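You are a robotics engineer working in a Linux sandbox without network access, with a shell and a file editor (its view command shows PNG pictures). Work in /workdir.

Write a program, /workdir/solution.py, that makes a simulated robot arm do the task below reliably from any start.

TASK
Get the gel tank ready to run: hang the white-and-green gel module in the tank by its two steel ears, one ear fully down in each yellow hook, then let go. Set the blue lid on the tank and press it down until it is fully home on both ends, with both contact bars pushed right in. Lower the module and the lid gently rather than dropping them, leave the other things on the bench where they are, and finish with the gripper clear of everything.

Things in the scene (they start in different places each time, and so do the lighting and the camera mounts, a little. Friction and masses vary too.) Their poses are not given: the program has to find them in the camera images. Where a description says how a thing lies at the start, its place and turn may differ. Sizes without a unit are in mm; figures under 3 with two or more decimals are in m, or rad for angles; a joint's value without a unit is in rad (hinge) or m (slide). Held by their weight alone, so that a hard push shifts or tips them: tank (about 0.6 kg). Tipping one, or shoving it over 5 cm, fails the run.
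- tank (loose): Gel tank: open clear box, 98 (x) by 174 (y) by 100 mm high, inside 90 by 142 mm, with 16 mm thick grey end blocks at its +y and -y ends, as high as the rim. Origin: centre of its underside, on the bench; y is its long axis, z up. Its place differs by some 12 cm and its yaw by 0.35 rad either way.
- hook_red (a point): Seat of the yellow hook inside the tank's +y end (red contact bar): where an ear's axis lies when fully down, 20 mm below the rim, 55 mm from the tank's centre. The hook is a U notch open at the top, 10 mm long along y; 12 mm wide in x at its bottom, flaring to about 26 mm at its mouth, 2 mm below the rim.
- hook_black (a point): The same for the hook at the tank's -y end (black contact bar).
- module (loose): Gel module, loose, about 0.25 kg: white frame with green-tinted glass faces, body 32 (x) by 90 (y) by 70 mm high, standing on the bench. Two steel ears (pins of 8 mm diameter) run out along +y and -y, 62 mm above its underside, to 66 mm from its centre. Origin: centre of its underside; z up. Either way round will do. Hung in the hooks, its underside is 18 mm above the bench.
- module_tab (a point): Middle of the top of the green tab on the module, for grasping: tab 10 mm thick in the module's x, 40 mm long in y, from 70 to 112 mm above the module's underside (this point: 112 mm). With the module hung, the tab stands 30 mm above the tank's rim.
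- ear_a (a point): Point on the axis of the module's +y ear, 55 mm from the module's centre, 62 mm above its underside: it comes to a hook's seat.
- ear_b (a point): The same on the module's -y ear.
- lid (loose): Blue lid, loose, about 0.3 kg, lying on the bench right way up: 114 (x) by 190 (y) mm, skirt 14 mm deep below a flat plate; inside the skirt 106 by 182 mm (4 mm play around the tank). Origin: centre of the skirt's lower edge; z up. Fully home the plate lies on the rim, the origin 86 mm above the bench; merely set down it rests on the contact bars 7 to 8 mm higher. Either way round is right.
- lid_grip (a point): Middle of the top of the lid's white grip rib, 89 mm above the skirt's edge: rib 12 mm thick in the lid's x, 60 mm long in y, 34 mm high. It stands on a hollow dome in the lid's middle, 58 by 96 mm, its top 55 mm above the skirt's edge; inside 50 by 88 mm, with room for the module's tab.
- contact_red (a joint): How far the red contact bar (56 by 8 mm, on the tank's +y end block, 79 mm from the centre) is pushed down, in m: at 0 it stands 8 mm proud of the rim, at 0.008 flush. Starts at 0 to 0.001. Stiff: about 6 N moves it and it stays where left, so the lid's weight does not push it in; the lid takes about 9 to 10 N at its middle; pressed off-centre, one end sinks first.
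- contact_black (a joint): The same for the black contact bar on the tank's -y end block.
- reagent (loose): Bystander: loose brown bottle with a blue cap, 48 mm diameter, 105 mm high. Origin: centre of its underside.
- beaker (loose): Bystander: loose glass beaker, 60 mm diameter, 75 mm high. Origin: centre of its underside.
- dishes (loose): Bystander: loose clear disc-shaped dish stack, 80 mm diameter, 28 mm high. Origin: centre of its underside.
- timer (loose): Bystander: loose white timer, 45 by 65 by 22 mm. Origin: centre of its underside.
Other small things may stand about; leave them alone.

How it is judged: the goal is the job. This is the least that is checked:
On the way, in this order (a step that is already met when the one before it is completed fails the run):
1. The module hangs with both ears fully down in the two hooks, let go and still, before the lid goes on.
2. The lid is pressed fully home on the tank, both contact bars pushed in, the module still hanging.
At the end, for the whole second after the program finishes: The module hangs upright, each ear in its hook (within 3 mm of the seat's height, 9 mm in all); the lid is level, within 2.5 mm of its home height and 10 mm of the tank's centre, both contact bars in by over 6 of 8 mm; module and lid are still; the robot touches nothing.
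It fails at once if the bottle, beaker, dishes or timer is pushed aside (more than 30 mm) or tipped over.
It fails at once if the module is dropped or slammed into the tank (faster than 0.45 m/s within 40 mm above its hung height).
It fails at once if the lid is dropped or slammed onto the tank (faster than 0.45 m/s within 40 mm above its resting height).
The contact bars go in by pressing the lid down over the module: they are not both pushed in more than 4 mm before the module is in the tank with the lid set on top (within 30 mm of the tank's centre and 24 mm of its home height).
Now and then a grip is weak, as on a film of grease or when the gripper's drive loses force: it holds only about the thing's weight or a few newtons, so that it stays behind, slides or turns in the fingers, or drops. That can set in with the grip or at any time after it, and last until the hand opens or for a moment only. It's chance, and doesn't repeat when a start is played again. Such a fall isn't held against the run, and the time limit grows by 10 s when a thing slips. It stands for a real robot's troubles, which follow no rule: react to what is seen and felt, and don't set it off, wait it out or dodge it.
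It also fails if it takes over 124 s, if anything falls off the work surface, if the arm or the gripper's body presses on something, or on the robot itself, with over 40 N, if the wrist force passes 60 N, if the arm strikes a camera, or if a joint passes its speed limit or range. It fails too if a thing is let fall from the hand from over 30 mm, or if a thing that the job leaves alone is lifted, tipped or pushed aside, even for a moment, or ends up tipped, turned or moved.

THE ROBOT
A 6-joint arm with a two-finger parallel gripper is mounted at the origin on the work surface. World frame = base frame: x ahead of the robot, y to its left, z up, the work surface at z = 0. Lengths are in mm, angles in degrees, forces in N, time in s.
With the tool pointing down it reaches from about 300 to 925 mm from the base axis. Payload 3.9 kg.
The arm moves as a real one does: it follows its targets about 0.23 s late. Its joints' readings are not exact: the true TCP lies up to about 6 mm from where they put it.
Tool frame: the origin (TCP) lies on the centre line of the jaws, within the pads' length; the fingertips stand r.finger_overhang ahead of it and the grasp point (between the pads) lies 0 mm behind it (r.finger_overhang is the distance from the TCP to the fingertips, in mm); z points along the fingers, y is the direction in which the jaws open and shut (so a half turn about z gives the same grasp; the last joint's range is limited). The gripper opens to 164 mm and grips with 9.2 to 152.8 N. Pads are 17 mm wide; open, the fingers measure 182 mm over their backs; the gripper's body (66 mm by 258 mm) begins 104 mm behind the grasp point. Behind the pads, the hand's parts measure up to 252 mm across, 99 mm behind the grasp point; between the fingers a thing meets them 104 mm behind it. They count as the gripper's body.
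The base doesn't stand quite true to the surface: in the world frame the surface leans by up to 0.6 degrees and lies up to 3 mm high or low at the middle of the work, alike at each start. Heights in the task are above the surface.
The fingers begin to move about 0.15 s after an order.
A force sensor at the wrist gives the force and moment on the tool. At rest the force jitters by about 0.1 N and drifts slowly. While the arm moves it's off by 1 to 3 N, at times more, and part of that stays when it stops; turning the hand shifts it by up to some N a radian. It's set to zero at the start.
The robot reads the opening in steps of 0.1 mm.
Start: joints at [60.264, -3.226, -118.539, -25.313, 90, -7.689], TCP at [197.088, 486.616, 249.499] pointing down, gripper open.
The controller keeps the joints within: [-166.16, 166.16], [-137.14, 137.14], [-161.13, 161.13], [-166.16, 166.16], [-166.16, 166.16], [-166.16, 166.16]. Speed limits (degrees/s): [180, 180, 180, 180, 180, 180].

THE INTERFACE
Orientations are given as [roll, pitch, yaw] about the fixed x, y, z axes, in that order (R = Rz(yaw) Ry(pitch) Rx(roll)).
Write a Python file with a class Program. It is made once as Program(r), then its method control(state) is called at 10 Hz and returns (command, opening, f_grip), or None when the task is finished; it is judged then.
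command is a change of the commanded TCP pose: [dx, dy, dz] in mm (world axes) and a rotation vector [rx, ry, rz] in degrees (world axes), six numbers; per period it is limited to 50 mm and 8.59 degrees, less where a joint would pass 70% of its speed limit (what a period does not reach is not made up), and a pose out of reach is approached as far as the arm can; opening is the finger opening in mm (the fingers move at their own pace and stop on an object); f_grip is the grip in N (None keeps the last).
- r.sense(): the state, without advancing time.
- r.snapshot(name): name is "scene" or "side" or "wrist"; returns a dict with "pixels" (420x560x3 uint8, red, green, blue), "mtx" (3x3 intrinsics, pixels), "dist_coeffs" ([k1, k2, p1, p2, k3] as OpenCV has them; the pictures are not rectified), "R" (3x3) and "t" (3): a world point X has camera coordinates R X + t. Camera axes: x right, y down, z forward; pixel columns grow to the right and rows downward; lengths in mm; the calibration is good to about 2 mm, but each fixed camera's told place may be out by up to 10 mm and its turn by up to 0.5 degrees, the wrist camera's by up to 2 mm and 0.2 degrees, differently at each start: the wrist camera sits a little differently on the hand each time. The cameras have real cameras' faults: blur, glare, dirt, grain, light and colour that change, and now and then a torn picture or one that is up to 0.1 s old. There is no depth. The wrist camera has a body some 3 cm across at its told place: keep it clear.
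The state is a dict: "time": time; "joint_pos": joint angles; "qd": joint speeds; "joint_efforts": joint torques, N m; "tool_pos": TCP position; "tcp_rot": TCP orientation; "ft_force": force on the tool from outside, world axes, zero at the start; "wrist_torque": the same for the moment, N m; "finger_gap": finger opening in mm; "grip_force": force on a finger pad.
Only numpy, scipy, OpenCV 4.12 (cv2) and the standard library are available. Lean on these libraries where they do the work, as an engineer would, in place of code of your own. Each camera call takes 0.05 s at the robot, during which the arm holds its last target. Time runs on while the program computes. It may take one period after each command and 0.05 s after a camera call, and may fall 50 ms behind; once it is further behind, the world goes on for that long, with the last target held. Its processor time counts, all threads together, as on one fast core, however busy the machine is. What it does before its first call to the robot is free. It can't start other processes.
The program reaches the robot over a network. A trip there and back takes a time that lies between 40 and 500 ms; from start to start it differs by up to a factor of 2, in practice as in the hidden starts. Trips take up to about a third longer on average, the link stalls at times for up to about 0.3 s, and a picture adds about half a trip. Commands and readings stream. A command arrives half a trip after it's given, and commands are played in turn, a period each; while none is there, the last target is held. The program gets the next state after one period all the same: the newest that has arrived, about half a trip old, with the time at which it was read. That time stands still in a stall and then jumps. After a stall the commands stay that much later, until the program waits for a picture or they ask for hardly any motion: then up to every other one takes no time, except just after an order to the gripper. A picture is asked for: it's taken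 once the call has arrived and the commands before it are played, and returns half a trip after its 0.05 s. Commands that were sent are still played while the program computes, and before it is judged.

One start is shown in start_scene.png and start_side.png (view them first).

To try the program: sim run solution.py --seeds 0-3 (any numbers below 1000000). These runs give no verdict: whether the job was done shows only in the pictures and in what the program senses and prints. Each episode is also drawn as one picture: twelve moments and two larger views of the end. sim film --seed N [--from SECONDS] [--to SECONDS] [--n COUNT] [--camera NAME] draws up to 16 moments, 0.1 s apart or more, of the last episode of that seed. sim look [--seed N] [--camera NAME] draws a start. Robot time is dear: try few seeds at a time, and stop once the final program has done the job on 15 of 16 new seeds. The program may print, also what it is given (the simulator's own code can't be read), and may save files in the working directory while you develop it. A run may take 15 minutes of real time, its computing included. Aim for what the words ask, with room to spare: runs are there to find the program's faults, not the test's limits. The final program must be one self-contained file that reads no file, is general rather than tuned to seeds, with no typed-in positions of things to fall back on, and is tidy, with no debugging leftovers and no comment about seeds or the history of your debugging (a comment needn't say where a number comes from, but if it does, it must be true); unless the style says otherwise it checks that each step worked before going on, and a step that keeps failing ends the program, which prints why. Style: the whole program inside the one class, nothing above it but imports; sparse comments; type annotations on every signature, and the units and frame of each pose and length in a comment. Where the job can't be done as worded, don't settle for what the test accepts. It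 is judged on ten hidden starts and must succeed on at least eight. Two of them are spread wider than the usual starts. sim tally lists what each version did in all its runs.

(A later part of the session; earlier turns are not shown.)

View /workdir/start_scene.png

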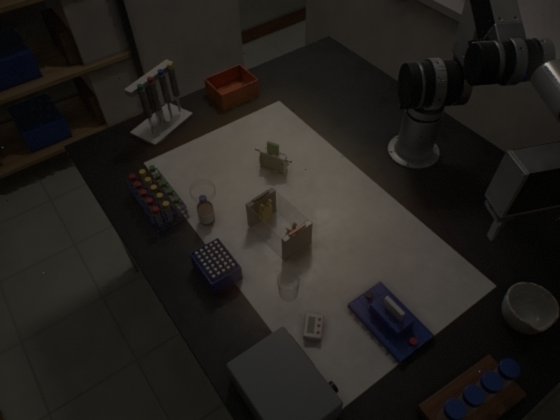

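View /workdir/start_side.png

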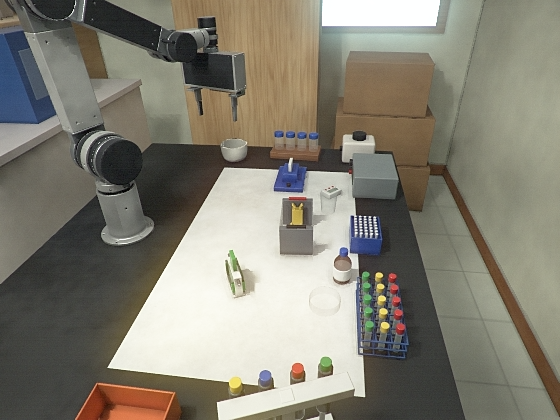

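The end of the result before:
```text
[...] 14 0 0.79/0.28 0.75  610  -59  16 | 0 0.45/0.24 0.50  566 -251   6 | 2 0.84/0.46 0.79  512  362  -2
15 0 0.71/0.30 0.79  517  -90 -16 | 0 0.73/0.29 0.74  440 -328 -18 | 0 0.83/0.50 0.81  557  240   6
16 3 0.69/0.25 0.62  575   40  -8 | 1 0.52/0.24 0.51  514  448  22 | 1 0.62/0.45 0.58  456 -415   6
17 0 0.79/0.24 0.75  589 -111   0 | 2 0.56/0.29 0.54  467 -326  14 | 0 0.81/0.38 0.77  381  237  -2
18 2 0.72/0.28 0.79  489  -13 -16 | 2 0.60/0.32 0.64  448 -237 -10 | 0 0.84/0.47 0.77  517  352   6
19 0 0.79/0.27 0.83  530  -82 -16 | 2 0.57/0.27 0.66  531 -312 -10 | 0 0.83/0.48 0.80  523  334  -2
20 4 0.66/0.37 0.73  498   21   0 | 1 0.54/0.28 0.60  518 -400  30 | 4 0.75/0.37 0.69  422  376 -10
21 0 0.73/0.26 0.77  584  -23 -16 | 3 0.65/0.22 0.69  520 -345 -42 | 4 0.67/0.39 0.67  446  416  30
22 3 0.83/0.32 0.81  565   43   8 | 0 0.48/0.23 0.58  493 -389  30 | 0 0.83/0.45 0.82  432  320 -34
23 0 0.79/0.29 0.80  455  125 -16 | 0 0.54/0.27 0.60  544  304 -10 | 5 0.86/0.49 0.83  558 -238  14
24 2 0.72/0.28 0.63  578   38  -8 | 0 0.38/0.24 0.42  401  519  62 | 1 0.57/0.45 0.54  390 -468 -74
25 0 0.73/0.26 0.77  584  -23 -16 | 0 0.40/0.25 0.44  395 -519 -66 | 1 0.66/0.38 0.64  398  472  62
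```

```bash
cd /workdir && wc solution.py && cat -n solution.py | sed -n 1,420p
```

```bash
cd /workdir && cat -n solution.py | sed -n '421,$p'
```

```bash
cd /workdir && cat dev/mk.py dev/show.py dev/an.py; sim tally
```

```text
  857  5749 48056 solution.py
     1	from itertools import product
     2	from operator import itemgetter
     3	from typing import Any, Callable, Generator, NamedTuple, Optional, Sequence
     4	
     5	import cv2
     6	import numpy as np
     7	from scipy.ndimage import gaussian_filter1d, map_coordinates
     8	from scipy.optimize import minimize
     9	from scipy.spatial.transform import Rotation
    10	
    11	
    12	class Program:
    13	    """Hangs the gel module in the tank, then presses the lid home.
    14	
    15	    Lengths are in mm, angles in degrees, forces in N. A pose is a 4x4 matrix, in mm, of a part, the
    16	    tool or a camera in the world frame; a "hold" is the tool's pose in the held part's frame.
    17	    The steps are generators that yield one command a period.
    18	    """
    19	
    20	    class Model(NamedTuple):
    21	        low: np.ndarray  # opposite corners of the boxes it is made of, mm, part frame
    22	        high: np.ndarray
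    23	        colour: np.ndarray  # RGB of each box, the mat being white
    24	        corners: np.ndarray  # mm, part frame
    25	        points: np.ndarray  # samples on the boxes' edges, mm, part frame
    26	        along: np.ndarray  # direction of the edge at each sample, part frame
    27	        key: np.ndarray  # RGB of its telltale colour
    28	
    29	    class Part(NamedTuple):
    30	        name: str
    31	        model: "Program.Model"
    32	        grip: float  # TCP above the part's origin when held, mm, part frame
    33	        handle: tuple  # thickness and length of its handle, mm, part frame
    34	        carry: float  # height of its origin in transit, mm, tank frame
    35	        entry: float  # height of its origin where it starts to feel its way down, mm, tank frame
    36	        seat: float  # height of its origin when home, mm, tank frame
    37	        slack: tuple  # how far from there it may be seen or felt when home, mm, tank frame
    38	        push: float  # rise in force that shows it is home, N
    39	
    40	    class View(NamedTuple):
    41	        image: np.ndarray  # undistorted RGB, the mat being white
    42	        light: np.ndarray  # its brightness, smoothed
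    43	        mtx: np.ndarray  # intrinsics, pixels
    44	        pose: np.ndarray  # camera, mm, world
    45	        clear: np.ndarray  # 1 where the hand does not hide the scene
    46	
    47	    class Setback(Exception):
    48	        """A step went wrong and can be tried again."""
    49	
    50	    class Failure(Exception):
    51	        """The job cannot go on."""
    52	
    53	    PERIOD = 0.1  # s
    54	    TRAVEL = 225.0  # height of the TCP between places, mm, world
    55	    WIDE = 110.0  # finger opening that leaves the wrist camera's view free, mm
    56	    PLAY = 26.0  # finger opening beyond a handle's thickness, mm
    57	    LIGHT = 12.0  # grip, N: a blocked part slides in the pads before the wrist is overloaded
    58	    FIRM = 60.0  # grip, N, against the leverage of a toppled part
    59	    TOUCH = 4.5  # rise in force, N, that shows a part has been set down
    60	    BUMP = 9.0  # change in force, N, that stops a guarded move
    61	    SURE = 0.5  # share of matched edges at which a fit needs no second picture
    62	    LIKELY = 0.3  # share below which the part counts as not seen
    63	    ATTEMPTS = 6
    64	
    65	    def __init__(self, r: Any) -> None:
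    66	        self.r = r
    67	        self.tank_model, module, lid = self.build_models()
    68	        self.module = self.Part("module", module, 88, (10, 40), 130, 24, 18, (7, 7, 6), self.TOUCH)
    69	        self.lid = self.Part("lid", lid, 74, (12, 60), 152, 97, 86, (14, 14, 3.5), 21)
    70	        self.state: dict = {}
    71	        self.target = np.eye(4)  # commanded tool pose, mm, world
    72	        self.tank = np.eye(4)  # mm, world
    73	        self.opening = self.WIDE  # mm
    74	        self.squeeze = self.LIGHT
    75	        self.held: Optional[Program.Part] = None
    76	        self.job = self.run()
    77	
    78	    def control(self, state: dict) -> Optional[tuple]:
    79	        self.state = state
    80	        try:
    81	            return next(self.job, None)
    82	        except self.Failure as reason:
    83	            self.say(f"giving up: {reason}")
    84	            return None
    85	
    86	    def say(self, text: str) -> None:
    87	        print(f"{self.state['time']:.0f} s: {text}")
    88	
    89	    # ------------------------------------------------------------------ the job
    90	
    91	    def run(self) -> Generator:
    92	        tank, module, lid = self.survey()
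    93	        self.target = self.hand()
    94	        self.tank = yield from self.inspect("tank", self.tank_model, tank)
    95	        yield from self.install(self.module, module)
    96	        yield from self.install(self.lid, lid)
    97	        self.say("done: the module hangs in its hooks and the lid is home")
    98	
    99	    def install(self, part: Part, guess: np.ndarray) -> Generator:
   100	        """Takes a part from about the guessed pose to its seat, going after it if it is lost."""
   101	        start = pose = yield from self.inspect(part.name, part.model, guess)
   102	        knocked = False
   103	        for _ in range(self.ATTEMPTS):
   104	            try:
   105	                hold, width = self.plan_grasp(part, pose)
   106	                if not np.allclose(hold[:3, :3], self.hold(part.grip)[:3, :3]):
   107	                    pose = yield from self.stand_up(part, pose, hold, width, start)
   108	                    hold = self.hold(part.grip)
   109	                yield from self.pick(part, self.grasp(pose, hold[2, 3]), part.handle[0])
   110	                yield from self.place(part, hold, knocked)
   111	                yield from self.let_go()
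   112	                if (yield from self.is_seated(part)):
   113	                    return
   114	                self.say(f"the {part.name} is not seated")
   115	                place = self.tank[:3, 3]
   116	            except self.Setback as reason:
   117	                self.say(str(reason))
   118	                place = self.state["tool_pos"]
   119	                yield from self.let_go()
   120	            pose = yield from self.find(part, place)
   121	            fell_in = np.linalg.norm(pose[:3, 3] - self.seat(part)[:3, 3]) < 15
   122	            if part is self.module and fell_in and (yield from self.is_seated(part)):
   123	                return
   124	            moved = np.linalg.norm(pose[:3, 3] - start[:3, 3]) > 15
   125	            knocked |= moved and min(np.linalg.norm((p - self.tank[:3, 3])[:2]) for p in (place, pose[:3, 3])) < 230
   126	        raise self.Failure(f"the {part.name} is not seated after {self.ATTEMPTS} attempts")
   127	
   128	    def pick(self, part: Part, tool: np.ndarray, width: float) -> Generator:
   129	        """Grips a handle width mm thick at the tool pose and lifts the part."""
   130	        above = tool @ self.pose((0, 0, -45))
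   131	        level = tool[2, 2] < -0.99
   132	        self.opening = width + self.PLAY
   133	        if not level:
   134	            yield from self.arrive(self.at_height(above, max(self.TRAVEL, above[2, 3])))
   135	        yield from self.move(above, 300)
   136	        if not (yield from self.move(tool, 70 if level else 35, self.BUMP)):
   137	            raise self.Setback(f"the fingers met something on the way to the {part.name}")
   138	        yield from self.pause(2)
   139	        yield from self.set_fingers(0)
   140	        if abs(self.state["finger_gap"] - width) > 3:
   141	            raise self.Setback(f"the fingers missed the {part.name}'s handle")
   142	        self.held = part
   143	        height = self.tank[2, 3] + part.carry + part.grip + (0 if level else 35)  # TCP, mm, world
   144	        yield from self.move(self.at_height(tool, height), 170)
   145	
   146	    def place(self, part: Part, hold: np.ndarray, knocked: bool) -> Generator:
   147	        """Brings the held part home, looking at the tank again if that may have been knocked."""
   148	        for _ in range(3):
   149	            hold = yield from self.check_hold(part, hold)
   150	            yield from self.move(self.at_height(self.target, (self.over_tank(part.carry) @ hold)[2, 3]), 120)
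   151	            if knocked:
   152	                yield from self.recheck_tank(part, hold)
   153	            yield from self.move(self.over_tank(part.carry) @ hold, 300)
   154	            hold = yield from self.check_hold(part, hold)
   155	            yield from self.move(self.over_tank(part.carry) @ hold, 100)
   156	            if (yield from self.move(self.over_tank(part.entry) @ hold, 32, self.BUMP, 16)):
   157	                home = (self.seat(part) @ hold)[2, 3]  # TCP, mm, world
   158	                if (yield from self.press(part.push, home - 35)) < home + part.slack[2]:
   159	                    return
   160	            self.say(f"the {part.name} stopped short of its seat")
   161	            yield from self.move(self.at_height(self.target, (self.over_tank(part.carry) @ hold)[2, 3]), 120)
   162	            knocked = True
   163	        raise self.Failure(f"the {part.name} does not go down to its seat")
   164	
   165	    def plan_grasp(self, part: Part, pose: np.ndarray) -> tuple[np.ndarray, float]:
   166	        """A hold that keeps the hand off tank and bench, the usual one if it will do, and its width in mm."""
   167	        walls = [((45 * s, 49 * s), (-87, 87), (0, 100)) for s in (1, -1)]  # mm, tank frame
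   168	        low = np.vstack([self.tank_model.low, np.min(walls, axis=2)]) - 2
   169	        high = np.vstack([self.tank_model.high, np.max(walls, axis=2)]) + 2
   170	        body = list(product((-33, 33), (-129, 129), [-104]))  # mm, tool frame
   171	        options = []
   172	        leans = (0, 25, -25, 50, -50, 70, -70)
   173	        for (turn, width), lean, rise, shallow in product(zip((90, 0), part.handle), leans, (0, 9), (0, 1)):
   174	            back = shallow * abs(lean) / (5 if turn else 14)  # mm along the fingers
   175	            hold = self.pose((0, 0, part.grip + rise), (0, lean, turn)) @ self.pose((0, 0, back), (180, 0, 0))
   176	            tool = pose @ hold
   177	            inner = (width + self.PLAY) / 2
   178	            fingers = [(x, s * (inner + y), z) for x, s, z in product((-9, 0, 9), (1, -1), range(11, -150, -4))
   179	                       for y in (0, 5, 10 - 0.1 * z)]  # mm, tool frame, with the way in
   180	            local = self.apply(np.linalg.inv(self.tank) @ tool, fingers)[:, None]
   181	            headroom = self.apply(tool, body)[:, 2].min() - self.tank[2, 3]
   182	            if ((local > low) & (local < high)).all(axis=2).any() or local[..., 2].min() < 1 or headroom < 55:
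   183	                continue
   184	            # Things on the bench stand up to about 110 mm high; a hold other than the usual costs a regrasp.
   185	            cost = 3 * max(110 - headroom, 0) + abs(lean) + rise + back + (30 if lean or not turn else 0)
   186	            options.append((cost, hold, width))
   187	        if not options:
   188	            raise self.Failure(f"the {part.name} lies with its handle out of reach")
   189	        return min(options, key=itemgetter(0))[1:]
   190	
   191	    def stand_up(self, part: Part, pose: np.ndarray, hold: np.ndarray, width: float, spot: np.ndarray) -> Generator:
   192	        """Takes a fallen part by an unusual hold and stands it on the spot it came from."""
   193	        self.say(f"standing the {part.name} up")
   194	        # At the end the hand leans sideways, away from the tank.
   195	        bearing = np.degrees(np.arctan2(spot[1, 3], spot[0, 3]))
   196	        side = np.sign(spot[1, 3] - self.tank[1, 3])
   197	        own = np.degrees(np.arctan2(-hold[1, 2], -hold[0, 2]))
   198	        options = []
   199	        for turn, heading in product((0, 180), (75, 90, 105, 120)):
   200	            turned = hold @ self.pose(rpy=(0, 0, turn))
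   201	            upright = self.pose(spot[:3, 3], (0, 0, bearing + side * heading - own))
   202	            strain = max(110, *(abs(self.wrist_angle(p @ turned)) for p in (pose, upright)))
   203	            # With the wrist nearer the base than this, the arm folds up to its joints' limits.
   204	            folded = max(550 - np.linalg.norm(self.apply(upright @ turned, (0, 0, -300))[:2]), 0)  # mm
   205	            options.append((strain + folded / 2 - heading / 5, turned, upright))
   206	        _, hold, upright = min(options, key=itemgetter(0))
   207	        self.squeeze = self.FIRM
   208	        yield from self.pick(part, pose @ hold, width)
   209	        tool = upright @ hold
   210	        yield from self.arrive(self.at_height(tool, self.target[2, 3]))
   211	        yield from self.move(self.shifted(tool, (0, 0, 9)), 130)
   212	        yield from self.press(self.TOUCH, tool[2, 3] - 15)
   213	        yield from self.let_go()
   214	        return (yield from self.inspect(part.name, part.model, upright))
   215	
   216	    def let_go(self) -> Generator:
   217	        self.held = None
   218	        yield from self.set_fingers(self.opening or self.state["finger_gap"] + self.PLAY)
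   219	        yield from self.move(self.target @ self.pose((0, 0, -50)), 200)
   220	        self.opening, self.squeeze = self.WIDE, self.LIGHT
   221	
   222	    # ------------------------------------------------------------------ looking
   223	
   224	    def survey(self) -> list[np.ndarray]:
   225	        """Rough poses of tank, module and lid from the fixed cameras."""
   226	        for _ in range(3):
   227	            views = [self.snap("scene"), self.snap("side")]
   228	            found = [self.search(views, self.tank_model, 60, 40, 7),
   229	                     self.search(views, self.module.model, 80, 90, 5),
   230	                     self.search(views, self.lid.model, 25, 90, 8)]
   231	            if min(score for score, _ in found) > 0.35:
   232	                break
   233	        for name, (score, _) in zip(("tank", "module", "lid"), found):
   234	            if score < 0.2:
   235	                raise self.Failure(f"the fixed cameras do not show the {name}")
   236	        return [pose for _, pose in found]
   237	
   238	    def inspect(self, name: str, model: Model, guess: np.ndarray) -> Generator:
   239	        """The exact pose of a thing that stands on the bench, from the wrist camera."""
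   240	        seen = []
   241	        for span in (15, 45, 90):
   242	            yield from self.travel(self.viewpoint(guess, self.TRAVEL))
   243	            view = yield from self.look()
   244	            turned = [guess @ self.pose(rpy=(0, 0, a)) for a in np.arange(-span, span + 1, 7.5)]
   245	            rough = self.match([view], model, turned, 20 + span, 2.5)[0][1]
   246	            seen.append(self.fit([view], model, rough, (20, 20, 6, .4, .4, 20)))
   247	            share, pose = max(seen, key=itemgetter(0))
   248	            if share > self.SURE:
   249	                break
   250	            if share > self.LIKELY:
   251	                guess = pose
   252	        if share < self.LIKELY:
   253	            raise self.Failure(f"the wrist camera does not show the {name}")
   254	        return pose
   255	
   256	    def check_hold(self, part: Part, hold: np.ndarray) -> Generator:
   257	        """The hold as the wrist camera shows it: the part may have slid or turned in the pads."""
   258	        others = [(self.tank_model, self.tank)]
   259	        doubt = (2, 3, 3, 2, .3, .3)
   260	        seen = []
   261	        for _ in range(2):
   262	            view = yield from self.look()
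   263	            expected = self.hand() @ np.linalg.inv(hold)
   264	            seen.append(self.fit([view], part.model, expected, doubt, others))
   265	            slipped = [self.hand() @ self.pose(rpy=(0, pitch, 0)) @ np.linalg.inv(self.hold(part.grip + slide))
   266	                       for slide, pitch in product((0, 8, 16, 24), (-18, -9, 0, 9, 18))]
   267	            for _, rough in self.match([view], part.model, slipped, 8, 2.5, others)[:2]:
   268	                share, pose = self.fit([view], part.model, rough, (2, 5, 5, 5, .3, .3), others)
   269	                seen.append((share - 0.1, pose))
   270	            share, pose = max(seen, key=itemgetter(0))
   271	            if share > self.SURE:
   272	                break
   273	        if share < self.LIKELY:
   274	            return hold
   275	        measured = np.linalg.inv(pose) @ self.hand()
   276	        if np.linalg.norm(measured[:3, 3] - hold[:3, 3]) > 6:
   277	            self.say(f"the {part.name} has shifted in the fingers")
   278	        return measured
   279	
   280	    def recheck_tank(self, part: Part, hold: np.ndarray) -> Generator:
   281	        """Measures the tank again, looking past the held part."""
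   282	        aside = -150 if self.tank[0, 3] > 600 else 140  # mm, tank frame: where the arm has room
   283	        yield from self.travel(self.over_tank(part.carry) @ self.pose((aside, -45, 0)) @ hold, 300)
   284	        others = [(part.model, self.target @ np.linalg.inv(hold))]
   285	        for _ in range(4):
   286	            view = yield from self.look()
   287	            if self.update_tank(view, others) and (part is self.module or self.shows_seated(view, self.module, 2)):
   288	                return
   289	        raise self.Failure("the tank, or the module in it, is not seen as it was left")
   290	
   291	    def is_seated(self, part: Part) -> Generator:
   292	        yield from self.travel(self.viewpoint(self.tank, self.TRAVEL + 20))
   293	        for _ in range(3):
   294	            view = yield from self.look()
   295	            steady = part is self.lid or self.update_tank(view, [(part.model, self.seat(part))])
   296	            if steady and self.shows_seated(view, part, 1):
   297	                return True
   298	        return False
   299	
   300	    def update_tank(self, view: View, others: list) -> bool:
   301	        """Refits the tank's pose; True if it is seen and agrees with the one before."""
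   302	        turned = [self.tank @ self.pose(rpy=(0, 0, a)) for a in range(-12, 13, 4)]
   303	        rough = self.match([view], self.tank_model, turned, 40, 2.5)[0][1]
   304	        share, pose = self.fit([view], self.tank_model, rough, (10, 10, .3, .1, .1, 10), others)
   305	        if share < self.LIKELY:
   306	            return False
   307	        before, self.tank = self.tank, pose
   308	        return bool(np.abs(self.apply(pose - before, self.tank_model.corners)).max() < 2)
   309	
   310	    def shows_seated(self, view: View, part: Part, leeway: float) -> bool:
   311	        share, pose = self.fit([view], part.model, self.seat(part), (5, 5, 5, 3, 3, 3),
   312	                               [(self.tank_model, self.tank)])
   313	        error = np.linalg.inv(self.seat(part)) @ pose
   314	        # Seen at the two ends, in mm, so that a tilt counts as well.
   315	        ends = np.array([(0, 60, 40), (0, -60, 40)])
   316	        miss = np.abs(self.apply(error, ends) - ends).max(axis=0)
   317	        return share > self.LIKELY and bool((miss < leeway * np.array(part.slack)).all())
   318	
   319	    def find(self, part: Part, place: np.ndarray) -> Generator:
   320	        """The pose of a part that was lost above the place (mm, world), however it has landed."""
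   321	        down = (180, 0, np.degrees(np.arctan2(self.target[0, 1], -self.target[1, 1])))
   322	        if abs(self.wrist_angle(self.pose((*place[:2], 0), down))) > 140:
   323	            down = (180, 0, np.degrees(np.arctan2(place[1], place[0])))
   324	        for height in (300, 360):
   325	            yield from self.travel(self.pose((*place[:2], height), down) @ self.pose((-48, 0, 0)))
   326	            view = yield from self.look()
   327	            spot = self.spots([view], part.model, 60, 1, place)[0]
   328	            turned = [self.pose(spot + (0, 0, self.tank[2, 3]), (0, 0, a)) for a in range(0, 180, 10)]
   329	            rough = self.match([view], part.model, turned, 45, 3)[0][1]
   330	            share, pose = self.fit([view], part.model, rough, (10, 10, 2, .4, .4, 10))
   331	            upright = pose[2, 2] > np.cos(np.radians(2.5)) and abs(pose[2, 3] - self.tank[2, 3]) < 7
   332	            if upright and share > 0.62:
   333	                return pose
   334	            views = []
   335	            for side in (-55, 95):
   336	                yield from self.travel(self.pose((*spot[:2], height + 10), down) @ self.pose((-58, side, 0)))
   337	                views.append((yield from self.look()))
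   338	            place = self.centroid(views, part.model, spot + (0, 0, 60))
   339	            share, pose = self.search_fallen(views, part.model, place)
   340	            if share > 0.45:
   341	                return pose
   342	        raise self.Failure(f"the {part.name} is not seen lying in any way that it can be picked up")
   343	
   344	    def look(self) -> Generator:
   345	        """A wrist picture, taken with the arm at rest."""
   346	        for periods in (5, 2, 2):
   347	            yield from self.pause(periods)
   348	            view = self.snap("wrist")
   349	            if self.at_rest():
   350	                break
   351	        if not self.on_target():
   352	            self.target = self.hand()
   353	        return view
   354	
   355	    def snap(self, camera: str) -> View:
   356	        shot = self.r.snapshot(camera)
   357	        self.state = self.r.sense()
   358	        return self.make_view(shot, self.hand() if camera == "wrist" else None, self.state["finger_gap"])
   359	
   360	    # ------------------------------------------------------------------ moving
   361	
   362	    def step(self, target: np.ndarray) -> Generator:
   363	        turn = Rotation.from_matrix(target[:3, :3] @ self.target[:3, :3].T).as_rotvec(degrees=True)
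   364	        command = [*(target[:3, 3] - self.target[:3, 3]), *turn]
   365	        self.target = target
   366	        yield command, self.opening, self.squeeze
   367	        if self.held and self.state["finger_gap"] < self.held.handle[0] / 2:
   368	            raise self.Setback(f"the {self.held.name} slipped out of the fingers")
   369	
   370	    def move(self, goal: np.ndarray, speed: float = 500.0, guard: float = np.inf, lead: float = np.inf) -> Generator:
   371	        """Moves at up to speed mm/s; False if a push of guard N stopped it.
   372	
   373	        The target runs at most lead mm ahead of the last reading, which bounds the overshoot at a stop.
   374	        The path swings about the base, so it keeps its distance from what stands there.
   375	        """
   376	        flip = self.pose(rpy=(180, 0, 0))
   377	        start, end = (np.r_[np.hypot(p[0, 3], p[1, 3]), np.arctan2(p[1, 3], p[0, 3]), p[2, 3],
   378	                            Rotation.from_matrix((p @ flip)[:3, :3]).as_euler("xyz", degrees=True)]
   379	                      for p in (self.target, goal))
   380	        # Turn whichever way round keeps the last joint within its range.
   381	        turn = self.wrist_angle(self.target) - self.wrist_angle(goal)
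   382	        end[5] -= 360 * np.round((end[5] - start[5] - turn) / 360)
   383	        change = end - start
   384	        distance = np.linalg.norm(change[:3] * (1, (start[0] + end[0]) / 2, 1))
   385	        turning = np.hypot(max(abs(change[5]), abs(turn)), 1.6 * np.linalg.norm(change[3:5])) / 55
   386	        acceleration = 800 if self.held else 1500  # mm/s^2
   387	        duration = max(1.5 * distance / speed, np.sqrt(6 * distance / acceleration), turning, self.PERIOD)
   388	        force = self.state["ft_force"]
   389	        periods = int(np.ceil(duration / self.PERIOD))
   390	        done = 0
   391	        for _ in range(periods + 150):
   392	            u = (done + 1) / periods
   393	            radius, bearing, height, *angles = start + change * u * u * (3 - 2 * u)
   394	            point = self.pose((radius * np.cos(bearing), radius * np.sin(bearing), height), angles) @ flip
   395	            advance = np.linalg.norm(point[:3, 3] - self.state["tool_pos"]) < lead
   396	            yield from self.step(point if advance else self.target)
   397	            done += advance
   398	            if np.linalg.norm(self.state["ft_force"] - force) > guard:
   399	                break
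   400	            if done == periods:
   401	                return True
   402	        yield from self.step(self.shifted(self.target, self.state["tool_pos"] - self.target[:3, 3]))
   403	        return False
   404	
   405	    def pause(self, periods: int) -> Generator:
   406	        for _ in range(periods):
   407	            yield from self.step(self.target)
   408	
   409	    def at_rest(self) -> bool:
   410	        return bool(np.abs(self.state["qd"]).max() < 0.8)
   411	
   412	    def on_target(self) -> bool:
   413	        miss = np.abs(self.hand() - self.target)
   414	        return bool(miss[:3, 3].max() < 1.5 and miss[:3, :3].max() < np.radians(0.3))
   415	
   416	    def travel(self, goal: np.ndarray, speed: float = 500.0) -> Generator:
   417	        """Rises clear of the things on the bench, then moves to the goal."""
   418	        if self.target[2, 3] < self.TRAVEL - 20:
   419	            yield from self.move(self.at_height(self.target, self.TRAVEL - 15), speed)
   420	        yield from self.move(goal, speed)
```

```text
   421	
   422	    def arrive(self, goal: np.ndarray) -> Generator:
   423	        """Travels to a leaning pose and makes up for what the joints' speed limits cut short."""
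   424	        for _ in range(3):
   425	            yield from self.travel(goal, 350)
   426	            for _ in range(20):
   427	                yield from self.pause(1)
   428	                if self.on_target():
   429	                    return
   430	            self.target = self.hand()
   431	        raise self.Failure("the arm does not reach its goal")
   432	
   433	    def press(self, force: float, floor: float) -> Generator:
   434	        """Feels down until the force has risen by force N, or to floor, then eases off.
   435	
   436	        Returns the height at which the TCP stopped; that and floor are in mm, world.
   437	        """
   438	        yield from self.pause(4)
   439	        zero = self.state["ft_force"][2]
   440	        # The arm gives about 1 mm per 9 N, so bounding the target's lead (mm) bounds the force,
   441	        # however late the readings come.
   442	        lead = 2.8 + force / 18
   443	        readings = []
   444	        for _ in range(140):
   445	            readings.append(self.state["ft_force"][2] - zero)
   446	            height = self.state["tool_pos"][2]
   447	            if min(readings[-2:]) > force or height < floor:
   448	                break
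   449	            drop = np.clip(self.target[2, 3] - height + lead, 0, 0.6)
   450	            yield from self.step(self.shifted(self.target, (0, 0, -drop)))
   451	        # A loaded hand would spring sideways as it opens.
   452	        yield from self.move(self.at_height(self.target, height + 0.2))
   453	        yield from self.pause(3)
   454	        return height
   455	
   456	    def set_fingers(self, opening: float) -> Generator:
   457	        """Orders an opening in mm and waits until the fingers are there or have closed on something."""
   458	        self.opening = opening
   459	        start = self.state["finger_gap"]  # mm
   460	        for _ in range(30):
   461	            before = self.state
   462	            yield from self.step(self.target)
   463	            gap = self.state["finger_gap"]
   464	            still = self.state["time"] > before["time"] and abs(gap - before["finger_gap"]) < 0.3
   465	            if abs(gap - opening) < 2 or (opening < gap < start - 8 and still and self.state["grip_force"] > 0.3):
   466	                break
   467	
   468	    # ------------------------------------------------------------------ geometry
   469	
   470	    @staticmethod
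   471	    def pose(xyz: Sequence[float] = (0, 0, 0), rpy: Sequence[float] = (0, 0, 0)) -> np.ndarray:
   472	        matrix = np.eye(4)
   473	        matrix[:3, :3] = Rotation.from_euler("xyz", rpy, degrees=True).as_matrix()
   474	        matrix[:3, 3] = xyz
   475	        return matrix
   476	
   477	    @staticmethod
   478	    def apply(pose: np.ndarray, points: Any) -> np.ndarray:
   479	        return np.asarray(points) @ pose[:3, :3].T + pose[:3, 3]
   480	
   481	    @staticmethod
   482	    def shifted(pose: np.ndarray, offset: Sequence[float]) -> np.ndarray:
   483	        """The pose moved by an offset in mm along the world's axes."""
   484	        moved = pose.copy()
   485	        moved[:3, 3] += offset
   486	        return moved
   487	
   488	    def at_height(self, pose: np.ndarray, height: float) -> np.ndarray:
   489	        """The pose raised or lowered to a height in mm, world."""
   490	        return self.shifted(pose, (0, 0, height - pose[2, 3]))
   491	
   492	    def hand(self) -> np.ndarray:
   493	        return self.pose(self.state["tool_pos"], self.state["tcp_rot"])
   494	
   495	    def over_tank(self, height: float) -> np.ndarray:
   496	        """The pose height mm up the tank's z axis."""
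   497	        return self.tank @ self.pose((0, 0, height))
   498	
   499	    def seat(self, part: Part) -> np.ndarray:
   500	        return self.over_tank(part.seat)
   501	
   502	    def hold(self, height: float) -> np.ndarray:
   503	        """The hold with the TCP height mm up a part's z axis and the jaws across its x."""
   504	        return self.pose((0, 0, height), (180, 0, 90))
   505	
   506	    def grasp(self, pose: np.ndarray, height: float) -> np.ndarray:
   507	        """The tool's pose for that hold, whichever way round suits the last joint."""
   508	        options = [pose @ self.hold(height) @ self.pose(rpy=(0, 0, turn)) for turn in (0, 180)]
   509	        return options[int(np.argmin([abs(self.wrist_angle(tool) + 62) for tool in options]))]
   510	
   511	    def viewpoint(self, pose: np.ndarray, height: float) -> np.ndarray:
   512	        """The tool's pose, height mm above a thing, that has it in the middle of the wrist picture."""
   513	        return self.grasp(pose, height) @ self.pose((-48, 0, 0))
   514	
   515	    def wrist_angle(self, tool: np.ndarray) -> float:
   516	        """About what the last joint reads with the tool at this pose."""
   517	        x, y, _ = self.apply(tool, (0, 0, -300))  # the wrist, mm, world; 70 mm off the arm's plane
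   518	        base = np.arctan2(y, x) - np.arctan2(70, np.hypot(x, y))
   519	        axis = np.cross(tool[:3, 2], (-np.sin(base), np.cos(base), 0))
   520	        return float(np.degrees(np.arctan2(-axis @ tool[:3, 1], axis @ tool[:3, 0])))
   521	
   522	    def build_models(self) -> tuple[Model, Model, Model]:
   523	        """Tank, module and lid as boxes: x, y and z ranges (mm, part frame), RGB, has sharp edges."""
   524	        grey, yellow, red, black = (.42, .42, .44), (.68, .57, .16), (.8, .2, .2), (.17, .17, .17)
   525	        green, glass, white = (.24, .52, .26), (.5, .63, .5), (.85, .85, .88)
   526	        blue, steel = (.2, .29, .7), (.55, .55, .57)
   527	        tank = []
   528	        module = [((-16, 16), (-45, 45), (0, 8), white, False),
   529	                  ((-10, 10), (-45, 45), (8, 70), white, True),
   530	                  ((-5, 5), (-20, 20), (70, 112), green, True)]
   531	        for s, bar in ((1, red), (-1, black)):
   532	            tank += [((-49, 49), (71 * s, 87 * s), (5, 100), grey, True),
   533	                     ((-28, 28), (75 * s, 83 * s), (100, 108), bar, True),
   534	                     ((-15, 15), (50 * s, 71 * s), (20, 74), yellow, True),
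   535	                     ((7, 17), (50 * s, 60 * s), (74, 98), yellow, False),
   536	                     ((-17, -7), (50 * s, 60 * s), (74, 98), yellow, False)]
   537	            module += [((-4, 4), (45 * s, 66 * s), (59, 65), steel, True),
   538	                       ((10 * s, 16.3 * s), (-40, 40), (8, 66), glass, True),
   539	                       ((10 * s, 16.5 * s), (37, 44), (20, 50), green, True),
   540	                       ((10 * s, 16.5 * s), (-44, -37), (20, 50), green, True)]
   541	        lid = [((-57, 57), (-95, 95), (0, 18), blue, True),
   542	               ((-29, 29), (-48, 48), (18, 55), blue, True),
   543	               ((-6, 6), (-30, 30), (55, 89), white, True)]
   544	        return self.model(tank, yellow), self.model(module, green), self.model(lid, blue)
   545	
   546	    def model(self, boxes: list, key: Sequence[float]) -> Model:
   547	        spans = np.sort(np.array([box[:3] for box in boxes], float), axis=2)
   548	        points, along = [], []
   549	        for span, box in zip(spans, boxes):
   550	            for axis in range(3 if box[4] else 0):
   551	                count = max(2, int(np.ptp(span[axis]) / 2))
   552	                ticks = list(span)
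   553	                ticks[axis] = np.linspace(*span[axis], count + 2)[1:-1]
   554	                points += product(*ticks)
   555	                along += [np.eye(3)[axis]] * (4 * count)
   556	        corners = [corner for span in spans for corner in product(*span)]
   557	        colours = [box[3] for box in boxes]
   558	        return self.Model(spans[..., 0], spans[..., 1], *map(np.array, (colours, corners, points, along, key)))
   559	
   560	    # ------------------------------------------------------------------ pictures
   561	
   562	    def make_view(self, shot: dict, hand: Optional[np.ndarray], gap: float) -> View:
   563	        """Prepares a picture; one from the wrist needs the tool's pose and the finger gap in mm."""
   564	        mtx = np.array(shot["mtx"], float)
   565	        image = cv2.undistort(shot["pixels"], mtx, np.array(shot["dist_coeffs"], float))
   566	        to_camera = np.eye(4)
   567	        to_camera[:3, :3], to_camera[:3, 3] = shot["R"], shot["t"]
   568	        view = self.View(image, image, mtx, np.linalg.inv(to_camera), np.ones(image.shape[:2], np.uint8))
   569	        if hand is not None:
   570	            # The fingers, their roots and the body's near edge, with a margin: mm, tool frame.
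   571	            for s, (wide, thick, end) in product((1, -1), ((10.5, 13, 13), (14, 24, -45))):
   572	                box = product((-wide, wide), (s * (gap / 2 - 2), s * (gap / 2 + thick)), (-104, end))
   573	                outline = self.project(view, self.apply(hand, list(box)))
   574	                cv2.fillConvexPoly(view.clear, cv2.convexHull(outline.astype(np.int32)), 0)
   575	            view.clear[int(self.project(view, self.apply(hand, (30, 0, -104)))[1]):] = 0
   576	        sample = image[::4, ::4][view.clear[::4, ::4] > 0].astype(float)
   577	        level = sample.sum(axis=1)
   578	        mat = np.median(sample[level >= np.percentile(level, 85)], axis=0)
   579	        image = (image / np.maximum(mat, 1)).astype(np.float32)
   580	        return view._replace(image=image, light=cv2.GaussianBlur(image.mean(axis=2), (0, 0), 1))
   581	
   582	    @staticmethod
   583	    def project(view: View, points: np.ndarray) -> np.ndarray:
   584	        """Pixels of points in mm, world."""
   585	        seen = (points - view.pose[:3, 3]) @ view.pose[:3, :3] @ view.mtx.T
   586	        return seen[..., :2] / np.maximum(seen[..., 2:], 1.0)
   587	
   588	    @staticmethod
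   589	    def render(view: View, pixels: np.ndarray, things: Sequence) -> tuple[np.ndarray, np.ndarray]:
   590	        """Colour and depth (mm, camera frame) that the (model, pose) things give at the pixels."""
   591	        rays = np.c_[pixels, np.ones(len(pixels))] @ np.linalg.inv(view.mtx).T @ view.pose[:3, :3].T
   592	        colour, depth = np.ones((len(rays), 3), np.float32), np.full(len(rays), np.inf)
   593	        for model, pose in things:
   594	            eye = (view.pose[:3, 3] - pose[:3, 3]) @ pose[:3, :3]
   595	            slope = np.ascontiguousarray(1 / (rays @ pose[:3, :3] + 1e-9).T, np.float32)
   596	            first = (model.low - eye).astype(np.float32)[..., None] * slope
   597	            second = (model.high - eye).astype(np.float32)[..., None] * slope
   598	            near, far = np.minimum(first, second), np.maximum(first, second)
   599	            # A face seen at a grazing angle mirrors what lies beyond it, so it counts as a miss.
   600	            enter = np.where(np.abs(slope) > 6, 0, near).max(axis=1)
   601	            enter[(enter < near.max(axis=1)) | (enter > far.min(axis=1))] = np.inf
   602	            reach = enter.min(axis=0)
   603	            nearer = reach < depth
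   604	            colour[nearer] = model.colour[enter[:, nearer].argmin(axis=0)]
   605	            depth[nearer] = reach[nearer]
   606	        return colour, depth
   607	
   608	    @staticmethod
   609	    def features(image: np.ndarray) -> np.ndarray:
   610	        """Log colour with the brightness played down, so that shadows matter little."""
   611	        return cv2.transform(np.log(image + np.float32(0.12)), np.eye(3) - 0.7 / 3)
   612	
   613	    @staticmethod
   614	    def tint(image: np.ndarray, key: np.ndarray) -> np.ndarray:
   615	        """How strongly each pixel has the key's hue and no other."""
   616	        hue = np.log(key) - np.log(key).mean()
   617	        log = np.log(image + 0.15)
   618	        chroma = log - log.mean(axis=-1, keepdims=True)
   619	        along = chroma @ hue / np.linalg.norm(hue)
   620	        across = np.sqrt(np.maximum((chroma ** 2).sum(axis=-1) - along ** 2, 0))
   621	        return (along - 1.5 * across).astype(np.float32)
   622	
   623	    def spots(self, views: list, model: Model, height: float, count: int,
   624	              near: Optional[np.ndarray] = None) -> list[np.ndarray]:
   625	        """Places on the bench within reach (mm, world) that show the model's colour at that height."""
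   626	        grid = np.stack(np.meshgrid(np.arange(0, 880, 8.), np.arange(-640, 640, 8.), [height]), -1)[:, :, 0]
   627	        votes = np.ones(grid.shape[:2])
   628	        for view in views:
   629	            tint = self.tint(cv2.GaussianBlur(view.image, (0, 0), 1), model.key)
   630	            seen = cv2.remap(np.clip(tint, 0, 0.3) * view.clear, self.project(view, grid).astype(np.float32),
   631	                             None, cv2.INTER_LINEAR)
   632	            votes *= cv2.GaussianBlur(seen, (0, 0), np.ptp(model.corners[:, :2]) / 40) + 0.005
   633	        radius = np.hypot(grid[..., 0], grid[..., 1])
   634	        votes[(radius < 280) | (radius > 880)] = 0
   635	        if near is not None:
   636	            votes[np.linalg.norm((grid - near)[..., :2], axis=-1) > 170] = 0
   637	        found = []
   638	        for _ in range(count):
   639	            found.append(grid[np.unravel_index(votes.argmax(), votes.shape)] * (1, 1, 0))
   640	            votes[np.abs(grid - found[-1])[..., :2].max(axis=-1) < 75] = 0
   641	        return found
   642	
   643	    def centroid(self, views: list, model: Model, spot: np.ndarray) -> np.ndarray:
   644	        """Triangulates the middle of the patch of the model's colour at the spot; mm, world."""
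   645	        middles = []
   646	        for view in views:
   647	            patch = self.shade(self.tint(cv2.GaussianBlur(view.image, (0, 0), 1.2), model.key)) * view.clear
   648	            half = 0.6 * np.ptp(model.corners[:, 1]) * view.mtx[0, 0] / np.linalg.norm(view.pose[:3, 3] - spot)
   649	            pixels = np.argwhere(patch > 0.3)[:, ::-1]
   650	            middle = self.project(view, spot)
   651	            for _ in range(4):
   652	                near = pixels[np.linalg.norm(pixels - middle, axis=1) < half]
   653	                middle = near.mean(axis=0) if len(near) else middle
   654	            middles.append(middle)
   655	        point = cv2.triangulatePoints(*(view.mtx @ np.linalg.inv(view.pose)[:3] for view in views), *middles)[:, 0]
   656	        return np.clip(point[:3] / point[3], (*spot[:2] - 80, 20), (*spot[:2] + 80, 140))
   657	
   658	    def search(self, views: list, model: Model, height: float, span: int, grain: float) -> tuple[float, np.ndarray]:
   659	        """Correlation and rough pose of an upright thing turned by up to span degrees.
   660	
   661	        Its colour is sought at height mm above the bench, its shape at grain mm a pixel.
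   662	        """
   663	        turns = np.arange(-span + 10, span, 20)
   664	        found = [self.match(views, model, [self.pose(spot, (0, 0, a)) for a in turns], 70, grain)[0]
   665	                 for spot in self.spots(views, model, height, 8)]
   666	        place = max(found, key=itemgetter(0))[1][:3, 3]
   667	        turned = [self.pose(place, (0, 0, a)) for a in range(-span, span + 1, 8)]
   668	        return self.match(views, model, turned, 28, 3.5)[0]
   669	
   670	    def search_fallen(self, views: list, model: Model, spot: np.ndarray) -> tuple[float, np.ndarray]:
   671	        """Share of matched edges and pose of a part that lies any way up at the spot (mm, world)."""
   672	        overlap = self.overlap(views, model, spot, np.ptp(model.corners[:, 1]) / 40)
   673	        top = model.corners[:, 2].max()
   674	        centre = np.array([0, 0, top / 2])  # mm, part frame
   675	
   676	        def placed(values: np.ndarray) -> np.ndarray:
   677	            """Pose from the centre's place (mm, world), then yaw, roll and pitch."""
   678	            return self.pose(values[:3], (0, 0, values[3])) @ self.pose(rpy=(*values[4:], 0)) @ self.pose(-centre)
   679	
   680	        def cost(values: np.ndarray) -> float:
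   681	            pose = placed(values)
   682	            sunk = self.tank[2, 3] - 6 - self.apply(pose, model.corners)[:, 2].min()
   683	            return max(sunk, 0) / 200 + max(-pose[2, 2] - 0.2, 0) - overlap(pose)
   684	
   685	        def descend(start: np.ndarray, step: float, evaluations: int) -> np.ndarray:
   686	            options = {"maxfev": evaluations, "initial_simplex": start + step * np.eye(7, 6, -1)}
   687	            return minimize(cost, start, method="Nelder-Mead", options=options).x
   688	
   689	        starts = []
   690	        for tilt in (0, 0), (0, 30), (0, 60), (0, 90), (35, 0), (70, 0), (45, 30), (45, -30):
   691	            trials = []
   692	            for yaw, level in product(range(0, 360 if any(tilt) else 180, 20), (0.25, 0.5, 0.75)):
   693	                values = np.array([*spot, yaw, *tilt])
   694	                values[:3] += spot - self.apply(placed(values), (0, 0, level * top))
   695	                trials.append(values)
   696	            starts += [descend(values, 10, 45) for values in sorted(trials, key=cost)[:2]]
   697	        fits = []
   698	        for start in sorted(starts, key=cost)[:6]:
   699	            pose = placed(descend(start, 6, 110))
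   700	            for _ in range(2):
   701	                share, pose = self.fit(views, model, pose, (8,) * 6, [(self.tank_model, self.tank)])
   702	            fits.append((share + overlap(pose), share, pose))
   703	            if share > 0.65 and overlap(pose) > 0.8:
   704	                break
   705	        return max(fits, key=itemgetter(0))[1:]
   706	
   707	    def overlap(self, views: list, model: Model, spot: np.ndarray, grain: float) -> Callable[[np.ndarray], float]:
   708	        """A score, 0 to 1, of how well a pose explains the model's colour around the spot (mm, world)."""
   709	        ticks = np.arange(-32, 33) * grain
   710	        samples = []
   711	        for view in views:
   712	            scale = view.mtx[0, 0] / np.linalg.norm(view.pose[:3, 3] - spot)
   713	            pixels = self.project(view, spot) + scale * np.array(list(product(ticks, ticks)))
   714	            pixels = pixels[map_coordinates(view.clear, pixels.T[::-1], order=0) > 0]
   715	            tint = self.tint(cv2.GaussianBlur(view.image, (0, 0), 1.2), model.key)
   716	            samples.append((view, pixels, self.shade(map_coordinates(tint, pixels.T[::-1], order=1))))
   717	
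   718	        def score(pose: np.ndarray) -> float:
   719	            shared, total = 0.0, 1.0
   720	            for view, pixels, seen in samples:
   721	                outline = self.project(view, self.apply(pose, model.corners))
   722	                inside = ((pixels > outline.min(axis=0)) & (pixels < outline.max(axis=0))).all(axis=1)
   723	                colour = self.render(view, pixels[inside], [(model, pose), (self.tank_model, self.tank)])[0]
   724	                drawn = self.shade(self.tint(colour, model.key))
   725	                shared += 2 * drawn @ seen[inside]
   726	                total += drawn @ drawn + seen @ seen
   727	            return shared / total
   728	
   729	        return score
   730	
   731	    @staticmethod
   732	    def shade(tint: np.ndarray) -> np.ndarray:
   733	        """From a tint to 0..1, faint ones counting for more."""
   734	        return np.sqrt(np.clip((tint - 0.03) / 0.25, 0, 1))
   735	
   736	    def match(self, views: list, model: Model, guesses: list, reach: float, grain: float,
   737	              others: Sequence = ()) -> list[tuple[float, np.ndarray]]:
   738	        """Slides each guessed pose up to reach mm over the bench; (correlation, pose), best first.
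   739	
   740	        The pictures are compared at about grain mm a pixel; others are (model, pose) in the way.
   741	        """
   742	        ticks = np.linspace(-reach, reach, 2 * int(reach / grain) + 3)
   743	        offsets = np.array(list(product(ticks, ticks, [0])))  # mm, world
   744	        middle = model.corners.mean(axis=0)
   745	        scores = np.zeros((len(guesses), len(offsets)))
   746	        for view in views:
   747	            distance = np.linalg.norm(view.pose[:3, 3] - self.apply(guesses[0], middle))
   748	            scale = min(1.0, distance / view.mtx[0, 0] / grain)
   749	            small = self.features(cv2.resize(view.image, None, fx=scale, fy=scale, interpolation=cv2.INTER_AREA))
   750	            clear = cv2.resize(view.clear, small.shape[1::-1], interpolation=cv2.INTER_NEAREST)
   751	            for score, guess in zip(scores, guesses):
   752	                outline = self.project(view, self.apply(guess, model.corners)) * scale
   753	                low = np.maximum(outline.min(axis=0).astype(int) - 2, 0)
   754	                high = np.minimum(outline.max(axis=0).astype(int) + 4, small.shape[1::-1])
   755	                if (high - low).min() < 6:
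   756	                    continue
   757	                grid = np.stack(np.meshgrid(*map(np.arange, low, high)), axis=-1)
   758	                pixels = (grid.reshape(-1, 2) + 0.5) / scale - 0.5
   759	                colour, depth = self.render(view, pixels, [(model, guess)])
   760	                mask = cv2.dilate(np.isfinite(depth).reshape(grid.shape[:2]).astype(np.uint8), np.ones((5, 5)))
   761	                mask = (mask & clear[low[1]:high[1], low[0]:high[0]]).astype(np.float32)
   762	                if mask.sum() < 40:
   763	                    continue
   764	                bare = np.isinf(depth)
   765	                ground = map_coordinates(view.light, pixels[bare].T[::-1], order=0, mode="nearest")
   766	                if others:
   767	                    colour, depth = self.render(view, pixels, [(model, guess), *others])
   768	                if bare.any():
   769	                    colour[np.isinf(depth)] = np.percentile(ground, 60)
   770	                template = self.features(cv2.GaussianBlur(colour.reshape(*mask.shape, 3), (3, 3), 0.7))
   771	                centre = self.apply(guess, middle)
   772	                shifts = (self.project(view, centre + offsets) - self.project(view, centre)) * scale
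   773	                pad = int(np.abs(shifts).max()) + 2
   774	                window = small.take(np.arange(low[1] - pad, high[1] + pad), 0, mode="clip")
   775	                window = window.take(np.arange(low[0] - pad, high[0] + pad), 1, mode="clip")
   776	                response = cv2.matchTemplate(window, template, cv2.TM_CCOEFF_NORMED, mask=mask)
   777	                response[~(np.abs(response) <= 1)] = 0
   778	                if len(views) > 1:
   779	                    # The cameras disagree a little.
   780	                    response = cv2.dilate(response, np.ones((3, 3)))
   781	                score += map_coordinates(response, (shifts[:, ::-1] + pad).T, order=1) / len(views)
   782	        best = scores.argmax(axis=1)
   783	        return [(float(scores[i, best[i]]), self.shifted(guesses[i], offsets[best[i]]))
   784	                for i in np.argsort(-scores.max(axis=1))]
   785	
   786	    def edges(self, view: View, model: Model, pose: np.ndarray, reach: int, others: Sequence) -> tuple:
   787	        """Seeks each visible edge sample within reach pixels along its normal.
   788	
   789	        Returns the samples (mm, world), the normals, the offsets found (pixels) and their weights.
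   790	        """
   791	        points = self.apply(pose, model.points)
   792	        pixels = self.project(view, points)
   793	        tangent = self.project(view, points + model.along @ pose[:3, :3].T) - pixels
   794	        length = np.linalg.norm(tangent, axis=1)
   795	        normal = tangent[:, ::-1] * (1, -1) / (length[:, None] + 1e-9)
   796	        keep = length > 0.4 * length.max()
   797	        for side in (-3, 3):
   798	            keep &= map_coordinates(view.clear, (pixels + side * normal).T[::-1], order=0) > 0
   799	        points, pixels, normal = points[keep], pixels[keep], normal[keep]
   800	        colour, depth = self.render(view, np.vstack([pixels - normal, pixels, pixels + normal]),
   801	                                    [(model, pose), *others])
   802	        before, _, after = np.split(colour, 3)
   803	        # What lies behind the part may be mat, shadow or the dark bench.
   804	        for side, shown, behind in zip((-1, 1), (before, after), np.split(depth, 3)[::2]):
   805	            beyond = (pixels + side * (reach + 2) * normal)[np.isinf(behind)]
   806	            shown[np.isinf(behind)] = map_coordinates(view.light, beyond.T[::-1], order=1, mode="nearest")[:, None]
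   807	        unhidden = np.split(depth, 3)[1] > (points - view.pose[:3, 3]) @ view.pose[:3, 2] - 1
   808	        keep = unhidden & (np.linalg.norm(after - before, axis=1) > 0.3)
   809	        points, pixels, normal, step = points[keep], pixels[keep], normal[keep], (after - before)[keep]
   810	        if not keep.any():
   811	            return points, normal, np.zeros(0), np.zeros(0)
   812	        # The more an edge shows in hue, the less its brightness counts: shadows have edges too.
   813	        grey = step.mean(axis=1, keepdims=True)
   814	        step -= grey * np.minimum(np.linalg.norm(step - grey, axis=1, keepdims=True) / 0.38, 0.95)
   815	        ticks = np.arange(-reach - 2, reach + 2.1, 0.5)
   816	        line = (pixels[:, None] + ticks[:, None] * normal[:, None]).astype(np.float32)
   817	        profile = cv2.remap(view.image, line, None, cv2.INTER_LINEAR, borderMode=cv2.BORDER_REPLICATE)
   818	        signal = np.einsum("nkc,nc->nk", profile, step / (step ** 2).sum(axis=1, keepdims=True))
   819	        slope = gaussian_filter1d(signal, 1.6, axis=1, order=1) * 2
   820	        peak = (slope * np.exp(-0.5 * (ticks / reach) ** 2))[:, 3:-3].argmax(axis=1) + 3
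   821	        rows = np.arange(len(peak))
   822	        for _ in range(2):
   823	            peak += np.argmax([slope[rows, peak + k] for k in (-1, 0, 1)], axis=0) - 1
   824	        left, top, right = (slope[rows, peak + k] for k in (-1, 0, 1))
   825	        offset = ticks[peak] + 0.25 * np.clip((left - right) / (left - 2 * top + right - 1e-9), -1, 1)
   826	        return points, normal, offset, np.clip(top / 0.12, 0, 1)
   827	
   828	    def fit(self, views: list, model: Model, guess: np.ndarray, doubt: Sequence[float],
   829	            others: Sequence = ()) -> tuple[float, np.ndarray]:
   830	        """Fits a pose to the edges; returns the share of them that match, and the pose.
   831	
   832	        doubt is the guess's uncertainty along (mm) and about (degrees) the part's own axes.
   833	        """
   834	        pose, share = guess, 0.0
   835	        prior = np.diag(1 / np.square(doubt))
   836	        total = np.zeros(6)
   837	        for reach in (9, 7, 5, 3, 3, 2):
   838	            found = []
   839	            for view in views:
   840	                points, normal, offset, weight = self.edges(view, model, pose, reach, others)
   841	                axes = pose[:3, :3].T[:, None]
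   842	                moves = [*axes, *np.radians(np.cross(axes, points - pose[:3, 3]))]
   843	                base = self.project(view, points)
   844	                slopes = [((self.project(view, points + move) - base) * normal).sum(axis=1) for move in moves]
   845	                found.append((np.stack(slopes, axis=1), offset, weight))
   846	            jacobian, offset, weight = map(np.concatenate, zip(*found))
   847	            if len(offset) < 20:
   848	                return 0.0, guess
   849	            change = np.zeros(6)
   850	            for _ in range(5):
   851	                trust = 0.3 * weight / (1 + ((offset - jacobian @ change) / (0.3 * reach)) ** 2)
   852	                change = np.linalg.solve(jacobian.T * trust @ jacobian + prior,
   853	                                         jacobian.T @ (trust * offset) - prior @ total)
   854	            total += change
   855	            pose = pose @ self.pose(change[:3], change[3:])
   856	            share = float(np.mean((np.abs(offset - jacobian @ change) < 1) & (weight > 0.35)))
   857	        return share, pose
```

```text
# builds dev/run.py: the solution plus logging (and optional fault injection from a second file)
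import sys
s=open('/workdir/solution.py').read()
s+='''

import pickle as _pk
_Base=Program
def _f(T): return ' '.join(f'{x:.1f}' for x in np.r_[T[:3,3],Rotation.from_matrix(T[:3,:3]).as_euler('xyz',degrees=True)])
class _R:
    def __init__(s,r): s.r=r; s.shots=[]; s.finger_overhang=r.finger_overhang
    def sense(s): return s.r.sense()
    def snapshot(s,n):
        d=s.r.snapshot(n); e=dict(d); e['name']=n; e['st']=s.r.sense(); s.shots.append(e); return d
class _Log(_Base):
    def __init__(s,r):
        s.log=[]; s.fits=[]; s.weak=False; super().__init__(_R(r))
    def nm(s,m): return 'tank' if m is s.tank_model else 'mod' if m is s.module.model else 'lid'
    def fit(s,views,model,guess,doubt,others=()):
        q,T=super().fit(views,model,guess,doubt,others)
        s.fits.append((len(s.r.shots)-1,s.nm(model),guess,doubt,[(s.nm(m),p) for m,p in others],q,T))
        if VERB: print(f"  {s.state['time']:.1f} fit {s.nm(model)} {q:.2f} [{_f(T)}] d[{_f(np.linalg.inv(guess)@T)}]")
        return q,T
    def control(s,st):
        try: c=super().control(st)
        except Exception:
            import traceback; print(traceback.format_exc()[-1500:]); c=None
        s.log.append((st,s.target.copy(),s.opening,s.held.name if s.held else None))
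        w=bool(s.held) and st['grip_force']<0.7*s.squeeze and st['finger_gap']>5
        if w and not s.weak: print('  low grip force',round(st['time'],1),round(st['grip_force'],1))
        s.weak=w
        if c is None:
            k=int(s.r.shots[0]['pixels'].astype(np.int64).sum()%1000000)
            _pk.dump((s.log,s.r.shots,s.fits),open(f'/workdir/data/r_{k}.pkl','wb')); print('  id',k)
        return c
VERB=True
Program=_Log
'''
if len(sys.argv)>1: s+=open(sys.argv[1]).read()
open('/workdir/dev/run.py','w').write(s)
from util import *
from solution import Program
P=Program(None); M=dict(tank=P.tank_model,mod=P.module.model,lid=P.lid.model)
ims=[]
for a in sys.argv[1:]:
    k,_,sel=a.partition(':')
    log,sh,fits=pickle.load(open(f'data/r_{k}.pkl','rb'))
    for j,(i,n,g,d,o,q,T) in enumerate(fits):
        if sel and str(j) not in sel.split(','): continue
        im=draw(P,wv(P,sh[i]),[(M[n],T)],2,others=[(M[a],b) for a,b in o])[:580,280:960].copy()
        cv2.putText(im,f'{k}:{j} {n} {q:.2f}',(5,20),0,.6,(0,255,255),2); ims.append(im)
mont(ims,min(3,len(ims)),'dev/a.png')
from util import *
import glob,os
for f in sorted(glob.glob('data/r_*.pkl'),key=os.path.getmtime)[-int(sys.argv[1]):]:
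    log,sh,fits=pickle.load(open(f,'rb'))
    print(f,'qd',np.array([np.abs(s['st']['qd']).max() for s in sh[2:]]))
    seen=set()
    for i,n,g,d,o,q,T in fits:
        if (i,n) in seen: continue
        seen.add((i,n))
        if n=='tank': tank=T
        print(f"   {sh[i]['st']['time']:.0f} {n} {q:.2f}",fmt(np.linalg.inv(g)@T))
versions 1-3: 26 runs
version 4, dev/c3.py: 1 runs, on seeds 6; peak wrist force 34 N, highest fall 0 mm, largest shift of a thing to be left alone 0 mm
version 5, dev/run.py: 4 runs, on seeds 0-3; peak wrist force 22 N, highest fall 0 mm, largest shift of a thing to be left alone 0 mm
version 6, dev/run.py: 6 runs, on seeds 0-5; peak wrist force 4 N, highest fall 91 mm, largest shift of a thing to be left alone 0 mm
version 7, dev/run.py: 8 runs, on seeds 0,2-8; peak wrist force 20 N, highest fall 89 mm, largest shift of a thing to be left alone 0 mm
version 8, dev/run.py: 4 runs, on seeds 2-4,6; peak wrist force 60 N, highest fall 89 mm, largest shift of a thing to be left alone 0 mm
version 9, dev/run.py: 4 runs, on seeds 2-3,9-10; peak wrist force 28 N, highest fall 113 mm, largest shift of a thing to be left alone 8 mm
version 10, dev/run.py: 4 runs, on seeds 11-14; peak wrist force 27 N, highest fall 0 mm, largest shift of a thing to be left alone 0 mm
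version 11, dev/run.py: 6 runs, on seeds 0-3,5,8; peak wrist force 61 N, highest fall 100 mm, largest shift of a thing to be left alone 0 mm
version 12, dev/run.py: 1 runs, on seeds 0; peak wrist force 27 N, highest fall 0 mm, largest shift of a thing to be left alone 0 mm
version 13, dev/run.py: 3 runs, on seeds 0,11,19; peak wrist force 27 N, highest fall 2 mm, largest shift of a thing to be left alone 0 mm
version 14, dev/run.py: 2 runs, on seeds 11,19; peak wrist force 28 N, highest fall 71 mm, largest shift of a thing to be left alone 0 mm
version 15, dev/run.py: 2 runs, on seeds 16,21; peak wrist force 46 N, highest fall 0 mm, largest shift of a thing to be left alone 0 mm
The program as it stands hasn't run.
```

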